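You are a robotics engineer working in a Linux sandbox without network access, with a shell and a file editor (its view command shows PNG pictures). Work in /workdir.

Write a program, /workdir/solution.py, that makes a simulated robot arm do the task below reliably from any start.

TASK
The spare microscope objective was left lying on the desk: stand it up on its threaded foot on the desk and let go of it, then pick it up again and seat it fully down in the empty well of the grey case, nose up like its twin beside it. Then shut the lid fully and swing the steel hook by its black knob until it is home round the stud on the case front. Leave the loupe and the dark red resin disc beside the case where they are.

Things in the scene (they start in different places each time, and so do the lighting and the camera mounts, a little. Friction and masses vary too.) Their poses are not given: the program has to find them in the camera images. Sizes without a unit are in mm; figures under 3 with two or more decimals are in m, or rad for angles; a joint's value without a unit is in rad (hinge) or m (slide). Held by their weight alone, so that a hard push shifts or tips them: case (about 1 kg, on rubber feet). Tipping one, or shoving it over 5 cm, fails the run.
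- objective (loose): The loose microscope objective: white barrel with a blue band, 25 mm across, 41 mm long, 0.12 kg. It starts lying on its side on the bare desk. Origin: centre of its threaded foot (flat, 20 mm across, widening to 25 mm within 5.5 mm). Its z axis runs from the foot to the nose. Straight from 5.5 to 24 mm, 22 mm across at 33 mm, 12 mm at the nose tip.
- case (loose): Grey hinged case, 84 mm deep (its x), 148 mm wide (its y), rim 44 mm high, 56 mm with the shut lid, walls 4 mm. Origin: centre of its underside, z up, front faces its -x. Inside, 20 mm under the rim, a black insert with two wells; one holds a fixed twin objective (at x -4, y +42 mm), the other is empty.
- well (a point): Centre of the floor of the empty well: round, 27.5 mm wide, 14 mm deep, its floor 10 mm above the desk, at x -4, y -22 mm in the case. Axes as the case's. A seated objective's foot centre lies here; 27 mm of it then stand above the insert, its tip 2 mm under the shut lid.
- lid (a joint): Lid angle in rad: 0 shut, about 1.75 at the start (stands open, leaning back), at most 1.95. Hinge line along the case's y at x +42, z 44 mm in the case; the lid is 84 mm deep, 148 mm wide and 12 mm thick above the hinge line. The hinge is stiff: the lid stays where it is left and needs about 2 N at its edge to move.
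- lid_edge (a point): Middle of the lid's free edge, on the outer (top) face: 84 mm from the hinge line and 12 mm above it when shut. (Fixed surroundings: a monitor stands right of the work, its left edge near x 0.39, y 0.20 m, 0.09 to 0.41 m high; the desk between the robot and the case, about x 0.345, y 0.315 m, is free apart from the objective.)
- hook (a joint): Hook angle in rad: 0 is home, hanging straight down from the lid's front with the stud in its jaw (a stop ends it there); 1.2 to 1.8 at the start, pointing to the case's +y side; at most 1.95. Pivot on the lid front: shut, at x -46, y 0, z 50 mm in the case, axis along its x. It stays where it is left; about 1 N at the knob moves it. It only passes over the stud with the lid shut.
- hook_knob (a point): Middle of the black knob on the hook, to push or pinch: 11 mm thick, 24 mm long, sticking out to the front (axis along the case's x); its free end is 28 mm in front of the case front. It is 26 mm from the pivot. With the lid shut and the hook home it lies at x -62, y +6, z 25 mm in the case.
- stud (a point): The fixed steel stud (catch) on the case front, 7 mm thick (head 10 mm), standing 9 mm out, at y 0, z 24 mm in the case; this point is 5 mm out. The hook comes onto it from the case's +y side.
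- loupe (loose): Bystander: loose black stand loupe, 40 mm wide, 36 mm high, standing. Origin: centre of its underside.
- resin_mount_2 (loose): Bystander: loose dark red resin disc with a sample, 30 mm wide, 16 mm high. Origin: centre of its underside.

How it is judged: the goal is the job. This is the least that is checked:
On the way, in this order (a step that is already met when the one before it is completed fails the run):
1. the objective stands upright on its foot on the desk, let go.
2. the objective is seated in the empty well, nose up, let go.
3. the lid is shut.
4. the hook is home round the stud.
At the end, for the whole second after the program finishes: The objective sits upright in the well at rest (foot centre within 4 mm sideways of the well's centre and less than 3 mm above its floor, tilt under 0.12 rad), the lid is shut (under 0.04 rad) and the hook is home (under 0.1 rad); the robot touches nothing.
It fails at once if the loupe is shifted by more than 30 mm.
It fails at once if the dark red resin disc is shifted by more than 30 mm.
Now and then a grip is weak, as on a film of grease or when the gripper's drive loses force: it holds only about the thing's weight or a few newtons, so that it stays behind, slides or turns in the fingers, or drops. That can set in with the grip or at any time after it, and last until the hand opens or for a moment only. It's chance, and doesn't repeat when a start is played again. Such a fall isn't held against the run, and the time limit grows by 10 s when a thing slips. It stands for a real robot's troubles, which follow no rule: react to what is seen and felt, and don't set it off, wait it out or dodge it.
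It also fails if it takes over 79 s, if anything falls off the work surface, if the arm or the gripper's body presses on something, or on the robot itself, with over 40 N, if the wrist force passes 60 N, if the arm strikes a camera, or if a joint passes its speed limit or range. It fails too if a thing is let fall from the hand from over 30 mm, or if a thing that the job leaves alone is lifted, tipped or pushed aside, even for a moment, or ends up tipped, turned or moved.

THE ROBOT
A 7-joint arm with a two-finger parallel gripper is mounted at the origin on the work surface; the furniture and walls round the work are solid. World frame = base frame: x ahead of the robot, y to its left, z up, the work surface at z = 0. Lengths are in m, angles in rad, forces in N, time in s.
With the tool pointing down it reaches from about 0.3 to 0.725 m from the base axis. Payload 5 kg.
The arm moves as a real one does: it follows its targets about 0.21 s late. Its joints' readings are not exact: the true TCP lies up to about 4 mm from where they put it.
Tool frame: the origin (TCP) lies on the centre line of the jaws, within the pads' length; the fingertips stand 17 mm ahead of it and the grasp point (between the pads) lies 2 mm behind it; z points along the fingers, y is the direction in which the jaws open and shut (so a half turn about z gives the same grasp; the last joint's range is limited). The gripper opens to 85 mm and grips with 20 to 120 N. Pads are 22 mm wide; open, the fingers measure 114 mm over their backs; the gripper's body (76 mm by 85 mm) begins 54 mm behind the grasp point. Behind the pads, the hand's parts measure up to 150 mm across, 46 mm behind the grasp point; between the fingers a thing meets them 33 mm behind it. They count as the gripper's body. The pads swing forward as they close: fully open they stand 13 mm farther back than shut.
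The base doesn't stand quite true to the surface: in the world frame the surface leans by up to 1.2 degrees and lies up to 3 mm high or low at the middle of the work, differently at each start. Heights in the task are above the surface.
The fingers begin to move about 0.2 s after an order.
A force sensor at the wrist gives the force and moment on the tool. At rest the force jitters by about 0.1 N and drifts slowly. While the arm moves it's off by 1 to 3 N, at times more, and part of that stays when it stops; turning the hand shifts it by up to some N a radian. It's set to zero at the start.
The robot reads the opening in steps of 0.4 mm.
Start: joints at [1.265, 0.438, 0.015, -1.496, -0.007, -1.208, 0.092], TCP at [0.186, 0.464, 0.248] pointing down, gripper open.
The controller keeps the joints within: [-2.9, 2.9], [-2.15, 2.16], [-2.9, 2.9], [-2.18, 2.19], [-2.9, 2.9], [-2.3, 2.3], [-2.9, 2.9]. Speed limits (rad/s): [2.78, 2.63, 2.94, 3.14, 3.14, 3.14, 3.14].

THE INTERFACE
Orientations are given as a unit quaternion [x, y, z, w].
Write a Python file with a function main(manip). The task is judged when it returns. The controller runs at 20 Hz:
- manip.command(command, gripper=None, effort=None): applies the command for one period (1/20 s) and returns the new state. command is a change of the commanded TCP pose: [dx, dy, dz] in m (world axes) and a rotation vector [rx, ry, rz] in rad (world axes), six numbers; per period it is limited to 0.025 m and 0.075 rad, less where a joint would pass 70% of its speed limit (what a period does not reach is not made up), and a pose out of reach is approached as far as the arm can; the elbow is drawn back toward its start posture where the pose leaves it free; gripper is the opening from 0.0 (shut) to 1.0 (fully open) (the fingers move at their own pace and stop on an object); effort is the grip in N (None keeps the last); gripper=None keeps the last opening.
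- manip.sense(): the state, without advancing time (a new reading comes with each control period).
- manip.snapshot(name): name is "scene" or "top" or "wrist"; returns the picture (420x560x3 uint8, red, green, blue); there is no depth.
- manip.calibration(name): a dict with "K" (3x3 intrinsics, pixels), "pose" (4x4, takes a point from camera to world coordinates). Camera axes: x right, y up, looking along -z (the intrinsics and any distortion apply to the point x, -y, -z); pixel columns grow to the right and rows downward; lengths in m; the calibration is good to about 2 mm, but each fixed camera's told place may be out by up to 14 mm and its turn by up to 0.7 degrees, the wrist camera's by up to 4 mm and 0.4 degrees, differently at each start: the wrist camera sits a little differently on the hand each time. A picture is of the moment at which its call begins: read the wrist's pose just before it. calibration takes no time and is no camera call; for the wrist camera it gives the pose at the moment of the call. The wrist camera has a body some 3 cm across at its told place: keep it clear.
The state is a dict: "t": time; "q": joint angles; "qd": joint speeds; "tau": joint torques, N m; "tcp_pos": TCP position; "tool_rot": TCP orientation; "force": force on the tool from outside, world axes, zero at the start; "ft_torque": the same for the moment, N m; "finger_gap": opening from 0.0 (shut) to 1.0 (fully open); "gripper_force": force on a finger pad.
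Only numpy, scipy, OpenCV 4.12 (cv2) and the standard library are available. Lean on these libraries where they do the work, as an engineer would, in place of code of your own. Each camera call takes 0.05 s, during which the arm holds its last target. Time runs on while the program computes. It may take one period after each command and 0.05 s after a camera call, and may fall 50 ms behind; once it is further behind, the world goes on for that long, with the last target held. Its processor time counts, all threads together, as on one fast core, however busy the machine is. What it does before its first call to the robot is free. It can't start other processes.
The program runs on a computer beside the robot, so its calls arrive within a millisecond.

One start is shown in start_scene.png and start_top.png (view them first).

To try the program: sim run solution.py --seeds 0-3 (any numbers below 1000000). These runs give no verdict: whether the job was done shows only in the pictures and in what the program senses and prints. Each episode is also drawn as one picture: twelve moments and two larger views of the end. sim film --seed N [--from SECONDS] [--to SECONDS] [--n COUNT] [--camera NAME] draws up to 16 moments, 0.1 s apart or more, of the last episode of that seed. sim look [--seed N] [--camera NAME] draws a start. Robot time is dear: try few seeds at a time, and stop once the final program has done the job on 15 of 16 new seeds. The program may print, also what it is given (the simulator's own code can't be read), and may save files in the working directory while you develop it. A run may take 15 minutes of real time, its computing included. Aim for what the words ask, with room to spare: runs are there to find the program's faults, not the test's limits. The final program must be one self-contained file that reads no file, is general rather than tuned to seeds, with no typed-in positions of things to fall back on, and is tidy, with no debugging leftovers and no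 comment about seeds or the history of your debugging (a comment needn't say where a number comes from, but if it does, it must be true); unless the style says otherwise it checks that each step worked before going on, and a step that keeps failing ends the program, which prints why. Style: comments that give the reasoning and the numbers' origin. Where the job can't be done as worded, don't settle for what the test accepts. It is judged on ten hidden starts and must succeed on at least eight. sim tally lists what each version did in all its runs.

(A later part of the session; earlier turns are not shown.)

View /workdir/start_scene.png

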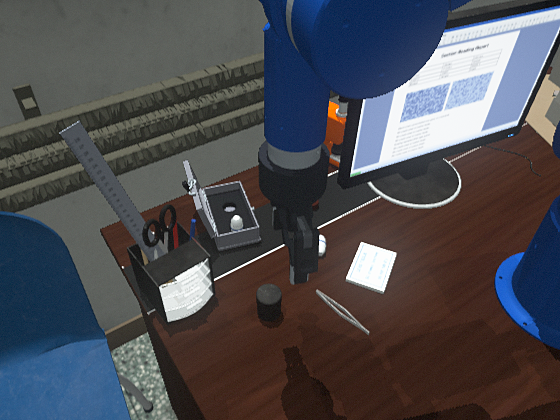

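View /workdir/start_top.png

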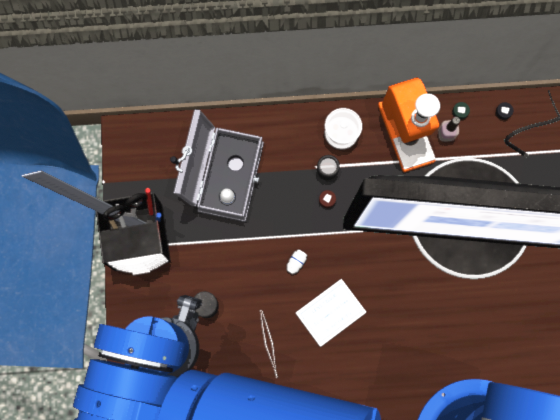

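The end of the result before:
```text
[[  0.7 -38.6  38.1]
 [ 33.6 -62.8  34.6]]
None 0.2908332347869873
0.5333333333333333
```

```bash
cd /workdir; wc solution.py; awk 'length>120{print FILENAME": "FNR}' solution.py; sed -n 1,200p solution.py
```

```bash
cd /workdir; sed -n '/^# -* moving/,$p' solution.py | head -330
```

```bash
cd /workdir; sed -n '/^# -* moving/,$p' solution.py | tail -n +331
```

```text
 1058  6449 49405 solution.py
"""Stand the spare objective up, seat it in its case, shut the lid and swing the hook home.

Everything is measured with the wrist camera, by fitting the things' known shapes to edges in the
picture. The camera is first tied to the fingers it sees, and each thing is measured again just
before it is touched, so that the errors of the mount and of the joint readings largely cancel.
Every contact with something rigid ends in a slow move that stops on force.

Shapes are written in mm and come from the task's description unless a comment says otherwise.
"""
from itertools import product

import cv2
import numpy as np
from scipy.optimize import least_squares
from scipy.spatial.transform import Rotation

MM = 1e-3
DEG = np.pi / 180
PERIOD = 0.05
UP = np.array([0.0, 0.0, 1.0])


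class Setback(Exception):
    """A step did not work; it may be tried again after a fresh look."""


class GiveUp(Exception):
    """The job cannot go on."""


# ---------------------------------------------------------------- geometry

def frame(position=(0, 0, 0), rotvec=(0, 0, 0)):
    T = np.eye(4)
    T[:3, :3] = cv2.Rodrigues(np.array(rotvec, float))[0]
    T[:3, 3] = position
    return T


def apply(T, points):
    return np.asarray(points) @ T[:3, :3].T + T[:3, 3]


def heading_of(vector):
    return np.arctan2(vector[1], vector[0])


def level(heading):
    return np.array([np.cos(heading), np.sin(heading), 0.0])


def near(angle, reference):
    """The same direction as angle, within half a turn of reference."""
    return reference + (angle - reference + np.pi) % (2 * np.pi) - np.pi


def box(x, y, z):
    return np.array([(a, b, c) for c in z for a in x for b in y]) * MM


def lathe(*profile):
    """Rings of points about the z axis, one for each (height, radius)."""
    a = np.linspace(0, 2 * np.pi, 36, endpoint=False)
    return np.vstack([np.c_[r * np.cos(a), r * np.sin(a), np.full_like(a, z)] for z, r in profile]) * MM


# A hand pose is six numbers: the TCP, a level rotation vector by which the hand leans from
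# pointing straight down, and the heading of its camera side. The heading is never wrapped, so
# moving between two poses cannot wind the last joint the wrong way round.

def hand_frame(pose):
    return frame(pose[:3], (*pose[3:5], 0)) @ frame(rotvec=pose[5] * UP) @ frame(rotvec=(np.pi, 0, 0))


def hand_pose(T):
    """The inverse of hand_frame, with the heading that keeps the last joint nearest its middle."""
    lean = Rotation.align_vectors([-T[:3, 2]], [UP])[0]
    heading = near(heading_of(lean.inv().apply(T[:3, 0])), heading_of(T[:3, 3]))
    return np.r_[T[:3, 3], lean.as_rotvec()[:2], heading]


def reaching(point, heading, tilt=0.0, towards=0.0, with_point=(0, 0, 0)):
    """The pose that brings with_point (tool frame) to point, the hand tilted towards a heading."""
    pose = np.r_[0, 0, 0, tilt * level(towards + np.pi / 2)[:2], heading]
    pose[:3] = point - apply(hand_frame(pose), with_point)
    return pose


def shifted(pose, offset):
    return pose + np.r_[offset, 0, 0, 0]


def backed(pose, distance):
    return shifted(pose, -distance * hand_frame(pose)[:3, 2])


# ---------------------------------------------------------------- the things and the hand

OBJECTIVE = [lathe((0, 10), (5.5, 10)), lathe((5.5, 12.5), (24, 12.5)), lathe((24, 11), (33, 11), (41, 6))]
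RADIUS = 12.5 * MM
MIDDLE = np.array([0, 0, 20]) * MM
WELL = np.array([-4, -22, 10]) * MM
TWIN = np.array([-4, 42, 10]) * MM
INSERT_TOP = 24 * MM
# The rim is rounded: four rods 4 mm thick, the hinges' side last. Their lines, and the insert's size in
# open_case_edges, are fitted to pictures and to heights that were felt.
RIM = np.array([39.3, 71.3, 42]) * MM
RIM_RODS = ([lathe((-39.3, 2), (39.3, 2))[::3, [2, 0, 1]] + RIM * (0, side, 1) for side in (-1, 1)]
            + [lathe((-71.3, 2), (71.3, 2))[::3, [0, 2, 1]] + RIM * (side, 0, 1) for side in (-1, 1)])
HINGE = np.array([42, 0, 44]) * MM
HOOK_PIVOT = np.array([-46, 0, 50]) * MM
KNOB_ARM = np.hypot(6, 25) * MM         # from the hook's pivot to the knob
KNOB_HOME = np.arctan2(6, 25)           # the knob's angle from straight down with the hook home

# The patch of desk that the task calls free: looked at first, and used to stand the objective on.
FREE_DESK = np.array([0.345, 0.315, 0.0])
# Fixed surroundings to keep the hand out of: the monitor, and the pen holder as the top camera shows it.
FURNITURE = [box((350, 420), (-200, 212), (80, 420)), box((320, 480), (490, 620), (0, 140))]

# Fitted to the robot's own joint and TCP readings: the shoulder's height, and wrist centre to TCP.
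SHOULDER = np.array([0, 0, 0.331])
HAND_LENGTH = 0.342
WRIST_RADIUS = 0.06     # of the arm behind the hand, judged from the pictures
# Shoulder to wrist: the elbow is at its limit at 0.36 m and straight at 0.76 m.
ARM_SPAN = (0.375, 0.72)
# The last joint's 2.9 rad, less a margin for what the other joints' posture adds.
MOST_TWIST = 2.65

FULL_GAP = 85 * MM
OPEN_GAP = 37 * MM      # 6 mm of room on each side of the barrel, and little width near the case
TIGHT_GAP = 30 * MM     # for grasps close to a wall
GRIP = 20               # N: ample for the objective's 1.2 N, and it slides before a jam gets hard
PICK_TILT = 33 * DEG    # more would take the camera down among the 5 cm high things on the desk
OPEN_SIDE = 115 * DEG   # from the base's line of sight to where the desk leaves room for a low hand


def tip_reach(gap):
    """TCP to fingertips. A 57.5 mm link gives the stated 17 mm shut and 4 mm fully open."""
    return (17 - 57.2 + np.sqrt(57.5 ** 2 - (gap / MM / 2 - 5.5) ** 2)) * MM


def finger_parts(gap, side):
    """Pad, knuckle, inner and outer link as lofts between two rectangles, a little oversize."""
    g, tip = gap / MM / 2, tip_reach(gap) / MM
    lofts = [((11, g, g + 10, tip), (11, g, g + 15, tip - 18)),
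             ((14, g, g + 15, tip - 18), (14, g, g + 33, tip - 51)),
             ((20, g, g + 15, tip - 38), (20, 5, 22, -85)),
             ((14, g, g + 33, tip - 51), (14, 30, 69, -85))]
    return [np.vstack([box((-x, x), (side * y0, side * y1), [z]) for x, y0, y1, z in loft]) for loft in lofts]


def hand_parts(gap):
    return [box((-38, 38), (-43, 43), (-56, -125))] + finger_parts(gap, -1) + finger_parts(gap, 1)


def hand_cloud(gap, camera):
    """Points that fill the hand and the 3 cm body of the camera on it."""
    ends = np.c_[np.linspace(0, 1, 7), np.linspace(1, 0, 7)]
    blend = np.kron(ends, np.kron(ends, ends))
    return np.vstack([blend @ part for part in hand_parts(gap) + [camera + box(*[(-15, 15)] * 3)]])


def box_distance(points, corners):
    low, high = corners.min(0), corners.max(0)
    outside = np.maximum(low - points, points - high)
    return (np.linalg.norm(np.maximum(outside, 0), axis=1) + np.minimum(outside.max(1), 0)).min()


def clearance(cloud, case):
    """The least distance from the points to the open case, its twin objective and the furniture."""
    local = apply(np.linalg.inv(case), cloud)
    body = [box((-42, -38), (-74, 74), (0, 44)), box((38, 42), (-74, 74), (0, 44)),
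            box((-42, 42), (-74, -70), (0, 44)), box((-42, 42), (70, 74), (0, 44)),
            box((-51, -42), (-5, 5), (19, 29)), box((-12.5, 12.5), (-12.5, 12.5), (0, 41)) + TWIN]
    on_lid = apply(np.linalg.inv(frame(HINGE, (0, 1.7, 0))), local)
    return min(*(box_distance(local, part) for part in body),
               box_distance(on_lid, box((-84, 0), (-74, 74), (0, 12))),
               *(box_distance(cloud, part) for part in FURNITURE))


def arm_span(pose):
    return np.linalg.norm(backed(pose, HAND_LENGTH)[:3] - SHOULDER)


def within_reach(pose):
    twist = pose[5] - heading_of(backed(pose, HAND_LENGTH))
    return ARM_SPAN[0] < arm_span(pose) < ARM_SPAN[1] and abs(twist) < MOST_TWIST


# ---------------------------------------------------------------- fitting shapes to pictures

def sample(image, uv, outside=0):
    grid = np.float32(uv).reshape(len(uv), -1, 2)
    return cv2.remap(image, grid, None, cv2.INTER_LINEAR, borderValue=outside).reshape(uv.shape[:-1])


class View:
    """A wrist picture, with where the hand and the camera on it were."""

    def __init__(self, image, K, tool, camera, gap):
```

```text
# ---------------------------------------------------------------- moving

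class Arm:
    def __init__(self, manip):
        self.manip = manip
        self.state = manip.sense()
        self.goal = hand_pose(self.tool)
        self.opening = FULL_GAP
        self.camera = np.linalg.inv(self.tool) @ np.array(manip.calibration("wrist")["pose"])

    @property
    def tool(self):
        return frame(self.state["tcp_pos"], Rotation.from_quat(self.state["tool_rot"]).as_rotvec())

    @property
    def gap(self):
        return self.state["finger_gap"] * FULL_GAP

    @property
    def force(self):
        return np.array(self.state["force"])

    def step(self, goal=None):
        goal = self.goal if goal is None else goal
        turn = Rotation.from_matrix(hand_frame(goal)[:3, :3] @ hand_frame(self.goal)[:3, :3].T)
        command = np.r_[goal[:3] - self.goal[:3], turn.as_rotvec()]
        self.state = self.manip.command(command, self.opening / FULL_GAP, GRIP)
        self.goal = goal

    def move(self, *poses, speed=0.25):
        """Go through the poses at an even pace, with smooth ramps at both ends. Turning is held to
        1.3 rad/s and leaning, which swings the whole arm, to 0.65: within these the controller
        cuts nothing off a command, and the goal kept here stays the one it holds."""
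        path = np.array([self.goal, *poses])
        legs = np.diff(path, axis=0)
        times = np.maximum(np.linalg.norm(legs[:, :3], axis=1) / speed,
                           np.linalg.norm(legs[:, 3:] / (0.65, 0.65, 1.3), axis=1))
        clock = np.r_[0, np.cumsum(times + 1e-6)]
        pace = np.convolve(np.ones(int(clock[-1] / PERIOD) + 1), np.hanning(11)[1:-1])
        most, trail = np.linalg.norm(self.force) + 20, []
        for t in clock[-1] * np.cumsum(pace) / pace.sum():
            trail.append(self.goal)
            self.step(np.array([np.interp(t, clock, column) for column in path.T]))
            if np.linalg.norm(self.force) > most and len(trail) > 4:
                # The arm is some four periods behind its goal, so go back farther than that.
                for pose in trail[:-9:-1]:
                    self.step(pose)
                raise Setback("the hand bumped into something")

    def settle(self, tolerance=0.8 * MM):
        """Wait until the arm has caught up with its goal and stands nearly still."""
        for _ in range(24):
            before = np.array(self.state["tcp_pos"])
            self.step()
            now = self.state["tcp_pos"]
            if np.linalg.norm(now - self.goal[:3]) < tolerance and np.linalg.norm(now - before) < tolerance / 3:
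                return

    def creep(self, offset, speed, limit=3.0, give_way=False):
        """Move slowly by offset; returns whether something resisted with limit newtons first.
        The arm is stiff and 0.2 s late, so the force peaks at about 6 N for each mm/s."""
        direction = offset / np.linalg.norm(offset)
        steps = int(np.ceil(np.linalg.norm(offset) / speed / PERIOD))
        calm = self.force
        for i in range(steps + 4):
            force = self.force - calm
            against = -force @ direction
            if against > limit:
                self.step(shifted(self.goal, direction * ((self.state["tcp_pos"] - self.goal[:3]) @ direction)))
                return True
            across = force + against * direction
            aside = 0.15 * MM * across / np.linalg.norm(across) if give_way and np.linalg.norm(across) > 2 else 0
            self.step(shifted(self.goal, offset / steps * (i < steps) + aside))
        return False

    def set_fingers(self, opening):
        """Order an opening and wait until the fingers have started (0.2 s) and stopped again."""
        self.opening = opening
        gaps = []
        while len(gaps) < 8 or (np.ptp(gaps[-3:]) > 0.5 * MM and len(gaps) < 40):
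            self.step()
            gaps.append(self.gap)

    def look(self):
        self.state = self.manip.sense()
        K = np.array(self.manip.calibration("wrist")["K"])
        return View(self.manip.snapshot("wrist"), K, self.tool, self.camera, self.gap)


# ---------------------------------------------------------------- the job

class Job:
    def __init__(self, manip):
        self.arm = Arm(manip)
        self.case = None        # pose of the case
        self.objective = None   # pose of the objective while it rests and its place is known
        self.desk = 0.0         # height of the desk near the free patch
        self.camera_tied = False

    def report(self, text):
        print(f"{self.arm.state['t']:5.1f} s  {text}")

    def run(self):
        self.persist("find the case", self.find_case, 3)
        self.persist("seat the objective", self.seat_objective, 8)
        self.persist("shut the lid", self.shut_lid, 3)
        self.persist("swing the hook home", self.swing_hook, 3)

    def persist(self, name, step, tries):
        for attempt in range(tries):
            try:
                return step(attempt)
            except Setback as setback:
                self.report(f"setback: {setback}")
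        raise GiveUp(f"could not {name} in {tries} tries")

    # ---- looking

    def survey(self, attempt):
        """Look from high above the free desk, moved towards the far side where the case is; the
        camera is turned to the left, where the tilted grasp will want it. Retries look from elsewhere."""
        arm = self.arm
        bearing = heading_of(FREE_DESK)
        out, aside = [(0.05, -0.02), (0.11, 0.0), (-0.03, 0.02)][attempt % 3]
        spot = FREE_DESK + out * level(bearing) + aside * level(bearing + np.pi / 2) + 0.19 * UP
        arm.opening = OPEN_GAP
        self.rise(0.17)
        arm.move(reaching(spot, bearing + 70 * DEG))
        arm.settle(3 * MM)
        return arm.look()

    def tie_camera(self, view):
        """Shift the camera's told place until the pads appear where they are."""
        T, quality = fit(view, pad_edges, lambda x: view.tool @ frame(x), [4 * MM] * 3, (14, 7, 3, 2),
                         hidden=np.zeros_like(view.hidden))
        if quality < 0.8:
            raise Setback("the pads do not stand out in the picture")
        self.arm.camera = np.linalg.inv(T) @ view.tool @ self.arm.camera
        self.camera_tied = True

    def find_case(self, attempt):
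        view = self.survey(attempt)
        if not self.camera_tied:
            self.tie_camera(view)
            view = self.arm.look()
        case, quality = find_case(view)
        if quality < 0.42:
            raise Setback("the case is not in sight")
        self.case, self.desk = case, case[2, 3]
        self.spot_objective(view)
        self.report(f"case found at {case[:3, 3].round(3)}")

    def spot_objective(self, view):
        T, quality = find_objective(view, self.case)
        self.objective = T if quality > 0.65 else None

    def measure_case(self, view, fit_case=fit_open_case):
        case, quality = fit_case(view, self.case)
        if quality < 0.4:
            raise Setback("the case does not show where it was")
        self.case = case

    def measure_objective(self, guess):
        self.arm.settle(1.5 * MM)
        T, quality = fit_objective(self.arm.look(), guess, tipping=0.05 * self.over_case(guess))
        if quality < 0.6:
            raise Setback("the objective does not show where it was")
        if not self.over_case(T):
            self.desk = apply(T, np.vstack(OBJECTIVE))[:, 2].min()
        return T

    def measure_hold(self, view, held):
        """The objective's pose in the tool frame. Flat pads leave it free only to slide and turn in
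        their own plane. Its distance from the camera is hard to see, so that is kept as it was
        gripped unless a slipped pose fits clearly better."""
        self.check_grip()
        middle = apply(held, MIDDLE)
        hidden = view.shadow_of(finger_parts(view.gap, 1))

        def refit(spread, turn=0.0):
            def pose_of(x):
                return view.tool @ frame(middle * [1, 0, 1] + x[:3], (0, turn + x[3], 0)) @ frame(-middle) @ held
            return fit(view, objective_edges, pose_of, spread, (10, 5, 2, 2), hidden)

        T, quality = refit([0.5 * MM, 0.05 * MM, 0.1 * MM, 0.01])
        if quality < 0.7:
            slipped = best_of((refit([3 * MM, 0.3 * MM, 3 * MM, 0.1], turn)
                               for turn in (0, 0.35, -0.35, 0.7, -0.7)), enough=0.75)
            if slipped[1] > quality + 0.2:
                T, quality = slipped
        if quality < 0.4:
            raise Setback("the objective has slipped out of its place in the fingers")
        return np.linalg.inv(view.tool) @ T

    # ---- helpers

    def over_case(self, T):
        return np.all(np.abs(apply(np.linalg.inv(self.case) @ T, MIDDLE)[:2]) < (42 * MM, 74 * MM))

    def room(self, start, end, count, gap=OPEN_GAP):
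        """The least clearance of the open hand and the wrist on the way between two poses."""
        cloud = hand_cloud(gap, self.arm.camera[:3, 3])
        wrist = np.outer(np.linspace(-0.15, -HAND_LENGTH, 8), UP)
        return min(min(clearance(apply(T, cloud), self.case), clearance(apply(T, wrist), self.case) - WRIST_RADIUS)
                   for T in map(hand_frame, np.linspace(start, end, count)))

    def room_to_grasp(self, pose, gap=OPEN_GAP):
        return self.room(backed(pose, 35 * MM), pose, 3, gap)

    def travel(self, *poses):
        """Take the open hand to the poses, by way of a height above the lid if the straight way is tight."""
        arm = self.arm
        if self.room(arm.goal, poses[0], 8) < 10 * MM:
            self.rise(0.19)
            arm.move(np.r_[poses[0][:2], arm.goal[2], poses[0][3:]])
        arm.move(*poses)

    def free_spot(self):
        """The free patch, moved away from the case if need be to leave the hand 85 mm."""
        local = apply(np.linalg.inv(self.case), FREE_DESK)[:2]
        away = local - np.clip(local, (-42 * MM, -74 * MM), (42 * MM, 74 * MM))
        spot = FREE_DESK + self.case[:3, :2] @ away * max(0, 85 * MM / np.linalg.norm(away) - 1)
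        return np.r_[spot[:2], self.desk]

    def front_heading(self, point):
        """Jaws along the case and the camera to its front, clear of the lid, as far as the last joint allows."""
        bearing = heading_of(point)
        return np.clip(near(heading_of(-self.case[:3, 0]), bearing), bearing - MOST_TWIST, bearing + MOST_TWIST)

    def rise(self, height):
        if self.arm.goal[2] < height:
            self.arm.move(shifted(self.arm.goal, (height - self.arm.goal[2]) * UP))

    def check_grip(self):
        if self.arm.gap < 20 * MM:
            raise Setback("the objective has slipped from the fingers")

    def grasp(self, pose, T, lead=0.0):
        """Close on the objective resting at T; returns its pose in the tool frame. The pads push
        forward as they tighten, so the arm is already starting to rise when they do; where they
        would push straight down, it is given a lead to take up its joints' friction first."""
        arm = self.arm
        arm.move(pose, speed=0.08)
        arm.settle()
        for _ in range(round(lead / (0.25 * MM))):
            arm.step(shifted(arm.goal, 0.25 * MM * UP))
        arm.opening = 0.0
        for i in range(14):
            arm.step(shifted(arm.goal, 0.5 * MM * UP * (i > 1)))
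            if arm.gap < 2 * RADIUS:
                break
        held = np.linalg.inv(arm.tool) @ T
        for _ in range(3):
            arm.step(shifted(arm.goal, 0.5 * MM * UP))
        # The soft pads make the 25 mm barrel read as about 23 mm.
        if not 20 * MM < arm.gap < 26 * MM:
            raise Setback("the fingers did not close on the barrel")
        if arm.state["gripper_force"] < GRIP / 3:
            raise Setback("the grip is weak")
        return held

    def lowest(self, pose, held):
        """The height of the lowest point of the hand and the objective in it."""
        points = np.vstack([apply(held, np.vstack(OBJECTIVE)), *hand_parts(2 * RADIUS)])
        return apply(hand_frame(pose), points)[:, 2].min()

    def draw_back(self):
        """Open the hand and take it clear of a standing objective."""
        self.arm.set_fingers(OPEN_GAP)
        self.arm.move(backed(self.arm.goal, 25 * MM), shifted(backed(self.arm.goal, 40 * MM), 20 * MM * UP))

    def set_down(self, pose, held):
        """Lower the objective at pose until it is felt to touch the desk, and let go. The feeling
        starts 9 mm up: in the strongly tilted posture the desk comes up to 5 mm sooner than seen."""
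        arm = self.arm
        arm.move(shifted(pose, (self.desk + 9 * MM - self.lowest(pose, held)) * UP), speed=0.08)
        arm.settle(2 * MM)
        touched = arm.creep(-16 * MM * UP, 6 * MM, limit=2.0)
        self.check_grip()
        if not touched:
            raise Setback("the desk was not felt where it should be")
        T = arm.tool @ held
        self.draw_back()
        return T

    # ---- the objective

    def seat_objective(self, attempt):
        """Take the objective on from however it now rests, so that a slip costs only its own step."""
        T = self.locate_objective()
        try:
            if not is_upright(T) and not self.can_stand_up(T):
                T = self.lay_out(T)
            if not is_upright(T):
                T = self.stand_up(T)
            self.carry_to_well(T)
        except Setback:
            self.let_go()
            raise

    def locate_objective(self):
        """Where it was last seen, or else wherever it has got to: look from here, then from higher up."""
        if self.objective is None:
            self.arm.settle(3 * MM)
            self.spot_objective(self.arm.look())
        for attempt in range(3):
            if self.objective is None:
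                self.spot_objective(self.survey(attempt))
        if self.objective is None:
            raise GiveUp("the objective is nowhere in sight")
        T, self.objective = self.objective, None
        return T

    def let_go(self):
        """After a setback: what is still held is lowered onto whatever is below before the hand opens."""
        arm = self.arm
        if arm.opening == 0:
            if arm.gap > 8 * MM:
                arm.settle(2 * MM)
                if arm.force[2] < 5:
                    arm.creep((self.desk - arm.goal[2]) * UP, 8 * MM)
            self.draw_back()

    @staticmethod
    def tilted_grasp(T):
        """The grasp on the lying objective with the hand tilted over its nose; upright, the hand
        will be tilted by the rest of the right angle. The pads' low corner goes 3.5 mm above the
        desk and 22 mm from the foot, which leaves the other corner 3.5 mm above the foot and puts
        most of the straight barrel between the pads."""
        heading = near(heading_of(T[:3, 2]), heading_of(T[:3, 3]))
```

```text
        corner = apply(T, (0, 0, 22 * MM)) + (3.5 * MM - RADIUS) * UP
        return reaching(corner, heading, PICK_TILT, heading, (11 * MM, 0, tip_reach(2 * RADIUS)))

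    def can_stand_up(self, T):
        """Only on the robot's left, away from the monitor, is there room for the tilted arm."""
        pose = self.tilted_grasp(T)
        return (not self.over_case(T) and 55 * DEG < pose[5] - heading_of(pose) < 150 * DEG
                and within_reach(pose) and self.room_to_grasp(pose) > 4 * MM)

    def stand_up(self, T):
        """With the hand tilted, about half a turn of the last joint takes the objective from lying
        to upright, while the rest of the arm moves little."""
        arm = self.arm
        pose = self.tilted_grasp(T)
        self.travel(shifted(backed(pose, 50 * MM), 25 * MM * UP), backed(pose, 35 * MM))
        T = self.measure_objective(T)
        pose = self.tilted_grasp(T)
        held = self.grasp(pose, T)
        arm.move(shifted(backed(pose, 12 * MM), 18 * MM * UP), speed=0.1)
        self.check_grip()

        spot = self.free_spot()
        side = heading_of(spot) + OPEN_SIDE

        def upright(height):
            tilt = np.clip(np.arctan2(held[0, 2], -held[2, 2]), 25 * DEG, 62 * DEG)
            return reaching(spot + height * UP, side - np.pi, tilt, side, held[:3, 3])

        arm.move(upright(22 * MM))
        arm.settle(3 * MM)
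        held = self.measure_hold(arm.look(), held)
        T = self.set_down(upright(0), held)
        return frame(T[:3, 3])

    def top_grasp(self, T, gap, along, lean, turn):
        """A grasp from above across the lying objective, the fingertips 4 mm above what it rests on.
        The hand may lean (a roll about the objective, a pitch along it) and be turned half round."""
        axis = level(heading_of(T[:3, 2]))
        hand = (frame(apply(T, along * UP), lean[0] * axis) @ frame(rotvec=lean[1] * np.cross(UP, axis))
                @ hand_frame(np.r_[0, 0, 0, 0, 0, heading_of(axis) + turn]))
        floor = self.case[2, 3] + INSERT_TOP if self.over_case(T) else T[2, 3] - RADIUS
        lowest = apply(hand, np.vstack(hand_parts(gap)))[:, 2].min()
        return backed(hand_pose(hand), (floor + 4 * MM - lowest) / -hand[2, 2])

    def choose_top_grasp(self, T):
        """The plainest of the grasps from above for which there is room."""
        leans = [(0, 0), (0.15, 0), (-0.15, 0), (0, 0.25), (0, -0.25), (0.3, 0), (-0.3, 0)]
        heading = heading_of(T[:3, 2])
        turns = sorted((0, np.pi), key=lambda turn: abs(near(heading + turn, self.arm.goal[5]) - self.arm.goal[5]))
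        for lean, gap, along, turn in product(leans, (OPEN_GAP, TIGHT_GAP), (15 * MM, 6 * MM, 24 * MM), turns):
            pose = self.top_grasp(T, gap, along, lean, turn)
            if within_reach(pose) and self.room(pose, pose, 1, gap) > 1 * MM and self.room_to_grasp(pose, gap) > 1 * MM:
                return gap, along, lean, turn
        raise GiveUp("the objective lies where the fingers cannot get round it")

    def lay_out(self, T):
        """Pick a badly placed objective up from above and lay it on the free patch, nose to the left."""
        arm = self.arm
        style = self.choose_top_grasp(T)
        pose = self.top_grasp(T, *style)
        arm.opening = style[0]
        self.travel(backed(pose, 65 * MM), backed(pose, 45 * MM))
        T = self.measure_objective(T)
        held = self.grasp(self.top_grasp(T, *style), T)
        arm.move(backed(arm.goal, (45 if self.over_case(T) else 20) * MM))
        self.check_grip()

        spot = self.free_spot()
        nose_to_camera = held[0, 2] > 0
        heading = heading_of(spot) + (np.pi / 2 if nose_to_camera else -np.pi / 2)
        pose = reaching(spot, heading, with_point=apply(held, MIDDLE))
        # The hand is upright by the time it gets there, and turns only once it is away from the case.
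        over = np.r_[pose[:2], arm.goal[2], pose[3:]]
        arm.move(np.r_[over[:5], arm.goal[5]], over)
        arm.settle(3 * MM)
        held = self.measure_hold(arm.look(), held)
        T = self.set_down(pose, held)
        if abs(T[2, 2]) > 0.3:
            raise Setback("the objective was set down askew")
        self.report("objective laid out on the free desk")
        return lying(np.r_[apply(T, MIDDLE)[:2], self.desk + RADIUS], heading_of(T[:3, 2]))

    def carry_to_well(self, T):
        """The fingertips take the barrel about 17 mm above the foot: that is 7 mm of straight barrel
        in the pads, and leaves the tips 3 mm above the insert when the foot is down."""
        arm = self.arm
        heading = self.front_heading(T[:3, 3])

        def from_above(T):
            return reaching(apply(T, (0, 0, 16.5 * MM)), heading, with_point=tip_reach(2 * RADIUS) * UP)

        self.travel(backed(from_above(T), 50 * MM))
        if self.over_case(T) and self.is_seated():
            return
        T = self.measure_objective(T)
        self.report("objective stands on its foot")
        if self.room_to_grasp(from_above(T)) < 0:
            raise GiveUp("the objective stands where the fingers cannot get round it")
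        held = self.grasp(from_above(T), T, lead=1 * MM)

        def above_well(height):
            well = apply(self.case, WELL + height * UP)
            return reaching(well, self.front_heading(well), with_point=held[:3, 3])

        # The foot travels 15 mm above the rim, in case it slides down in the pads on the way.
        hover = above_well(49 * MM)
        self.rise(hover[2])
        self.check_grip()
        arm.move(hover)
        for _ in range(3):
            arm.settle(1.5 * MM)
            view = arm.look()
            held = self.measure_hold(view, held)
            view.hidden |= view.shadow_of([apply(held, solid) for solid in OBJECTIVE])
            self.measure_case(view)
            if self.insert(above_well, held):
                break
            arm.move(above_well(49 * MM))
        else:
            raise Setback("the objective will not go down the well")
        arm.set_fingers(OPEN_GAP)
        arm.move(shifted(arm.goal, 70 * MM * UP))
        if not self.is_seated():
            raise Setback("the objective is not down in the well")

    def insert(self, above_well, held):
        """Feel the foot down the 14 mm well; returns whether it stopped at the floor's depth."""
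        arm = self.arm
        arm.move(above_well(17 * MM), speed=0.1)
        arm.settle(0.6 * MM)
        self.check_grip()
        touched = (arm.creep(-13.5 * MM * UP, 8 * MM, give_way=True)
                   or arm.creep(-6 * MM * UP, 4 * MM, give_way=True))
        height = apply(np.linalg.inv(self.case) @ arm.tool, held[:3, 3])[2] - WELL[2]
        self.report(f"foot {'felt' if touched else 'not felt'} {height / MM:.1f} mm above the well's floor as seen")
        return height < 3 * MM

    def is_seated(self):
        """The objective must stand in its well as the twin does in the other."""
        self.arm.settle(2 * MM)
        view = self.arm.look()
        self.measure_case(view)
        (T, quality), (twin, _) = (fit_objective(view, self.case @ frame(well), sunk_objective_edges, (4, 2, 2))
                                   for well in (WELL, TWIN))
        off = (T[:3, 3] - twin[:3, 3]) @ self.case[:3, :3] - (WELL - TWIN)
        if quality < 0.6 or np.linalg.norm(off[:2]) > 3.5 * MM or off[2] > 5 * MM:
            return False
        self.report(f"objective seated, seen {(off / MM).round(1)} mm from where the twin says it belongs")
        return True

    # ---- lid and hook

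    def shut_lid(self, attempt):
        """Draw the lid over with the front corner of the shut fingertips, on an arc 70 mm from the
        hinge so that they hardly slide, and 40 mm to the side away from the hook."""
        arm = self.arm
        corner = (11 * MM, 0, tip_reach(0))
        heading = self.front_heading(self.case[:3, 3])

        def at(local, tilt):
            point = apply(self.case, local)
            return reaching(point, heading, tilt, heading_of(-point), corner)

        def on_lid(angle):
            return apply(frame(HINGE, (0, angle, 0)), np.array([-70, -40, 12]) * MM)

        # Behind the lid even at its widest angle. That is near the end of the arm's reach, so
        # the hand leans back towards the base as far as it must.
        behind = np.array([88, -40, 109]) * MM
        over = behind + 35 * MM * UP
        tilt = next((t for t in np.arange(0, 26) * DEG if arm_span(at(over, t)) < ARM_SPAN[1]), None)
        if tilt is None:
            raise GiveUp("the lid is out of reach")
        arm.opening = 0.0
        self.rise(at(over, tilt)[2])
        arm.move(at(over, tilt))
        arm.move(at(behind, tilt), speed=0.1)
        arc = [at(on_lid(angle), tilt * min(1, angle / 1.3)) for angle in np.linspace(1.6, 0.05, 20)]
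        arm.move(*arc, speed=0.07)
        arm.settle(1 * MM)
        # The hinge takes 2 to 3 N here, so only a clearly larger force is the rim.
        touched = arm.creep(-8 * MM * self.case[:3, 2], 4 * MM, limit=6.0)
        height = apply(np.linalg.inv(self.case) @ arm.tool, corner)[2] - 56 * MM
        arm.move(shifted(arm.goal, 25 * MM * UP))
        if not touched or height > 2.2 * MM:
            raise Setback(f"the lid stopped {height / MM:.1f} mm above its shut height")
        self.report(f"lid shut, felt {height / MM:.1f} mm above its shut height")

    def swing_hook(self, attempt):
        """The knob's arc starts downward and ends sideways: press it down with the end of the shut
        fingers, then push it home with their side. The hand keeps to the knob's outer half and
        leans away from the case, so that its knuckles clear the lid."""
        arm = self.arm
        front = self.front_heading(self.case[:3, 3])
        tip = tip_reach(0) * UP

        def at(local):
            return reaching(apply(self.case, local), front, 4 * DEG, front, tip)

        def by_knob(angle, aside, above):
            return at(knob_place(angle) + np.array([-21, aside, above]) * MM)

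        def look_at_front():
            arm.move(at(np.array([-45, 20, 105]) * MM))
            arm.settle(2 * MM)
            view = arm.look()
            self.measure_case(view, fit_shut_case)
            return view

        look_at_front()
        # Fingertips to the knob's axis when touching: its 5.5 mm radius from above, and from the
        # side 16 mm, as felt at the stop (the fingers' backs taper).
        on_top, beside = 5.5, 16
        arm.move(by_knob(1.9, 0, on_top + 7))
        arm.move(*(by_knob(angle, 0, on_top) for angle in np.linspace(1.9, 0.7, 8)), speed=0.04)
        arm.move(by_knob(0.7, 2, on_top + 5), speed=0.06)
        arm.move(by_knob(0.7, beside + 9, on_top + 5))
        arm.move(by_knob(0.7, beside + 9, -7))
        arm.move(*(by_knob(angle, beside, -7) for angle in np.linspace(0.8, 0.35, 4)),
                 by_knob(0, beside + 5, -7), speed=0.03)
        arm.settle(1 * MM)
        # The hook takes about 1 N, and the whole case can start to turn at under 3 N. So small a
        # rise may also be the hook's own friction; only near its place is it taken for the stop.
        short = 5 * MM
        for _ in range(3):
            touched = arm.creep(-(short + 3.5 * MM) * self.case[:3, 1], 3 * MM, limit=1.4)
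            short = apply(np.linalg.inv(self.case) @ arm.tool, tip)[1] - knob_place(0)[1] - beside * MM
            if short < 1.2 * MM:
                break
        arm.move(by_knob(0, beside + 10, -7))
        arm.move(by_knob(0, beside + 10, 50))
        angle, quality = see_hook(look_at_front(), self.case)
        self.report(f"hook's stop {'felt' if touched else 'not felt'} {short / MM:.1f} mm short of its place; "
                    f"knob seen at {angle:.2f} rad on {quality:.0%} of its outline")
        # Should the knob be lost in a shadow, the stop felt in the right place has to do.
        seen_home, seen_away = quality > 0.45 and angle < 0.06, quality > 0.45 and angle > 0.09
        if not seen_home and (seen_away or not touched or short > 1.5 * MM):
            raise Setback("the hook is not home")


def main(manip):
    job = Job(manip)
    try:
        job.run()
        job.report("done")
    except GiveUp as reason:
        job.report(f"giving up: {reason}")
```

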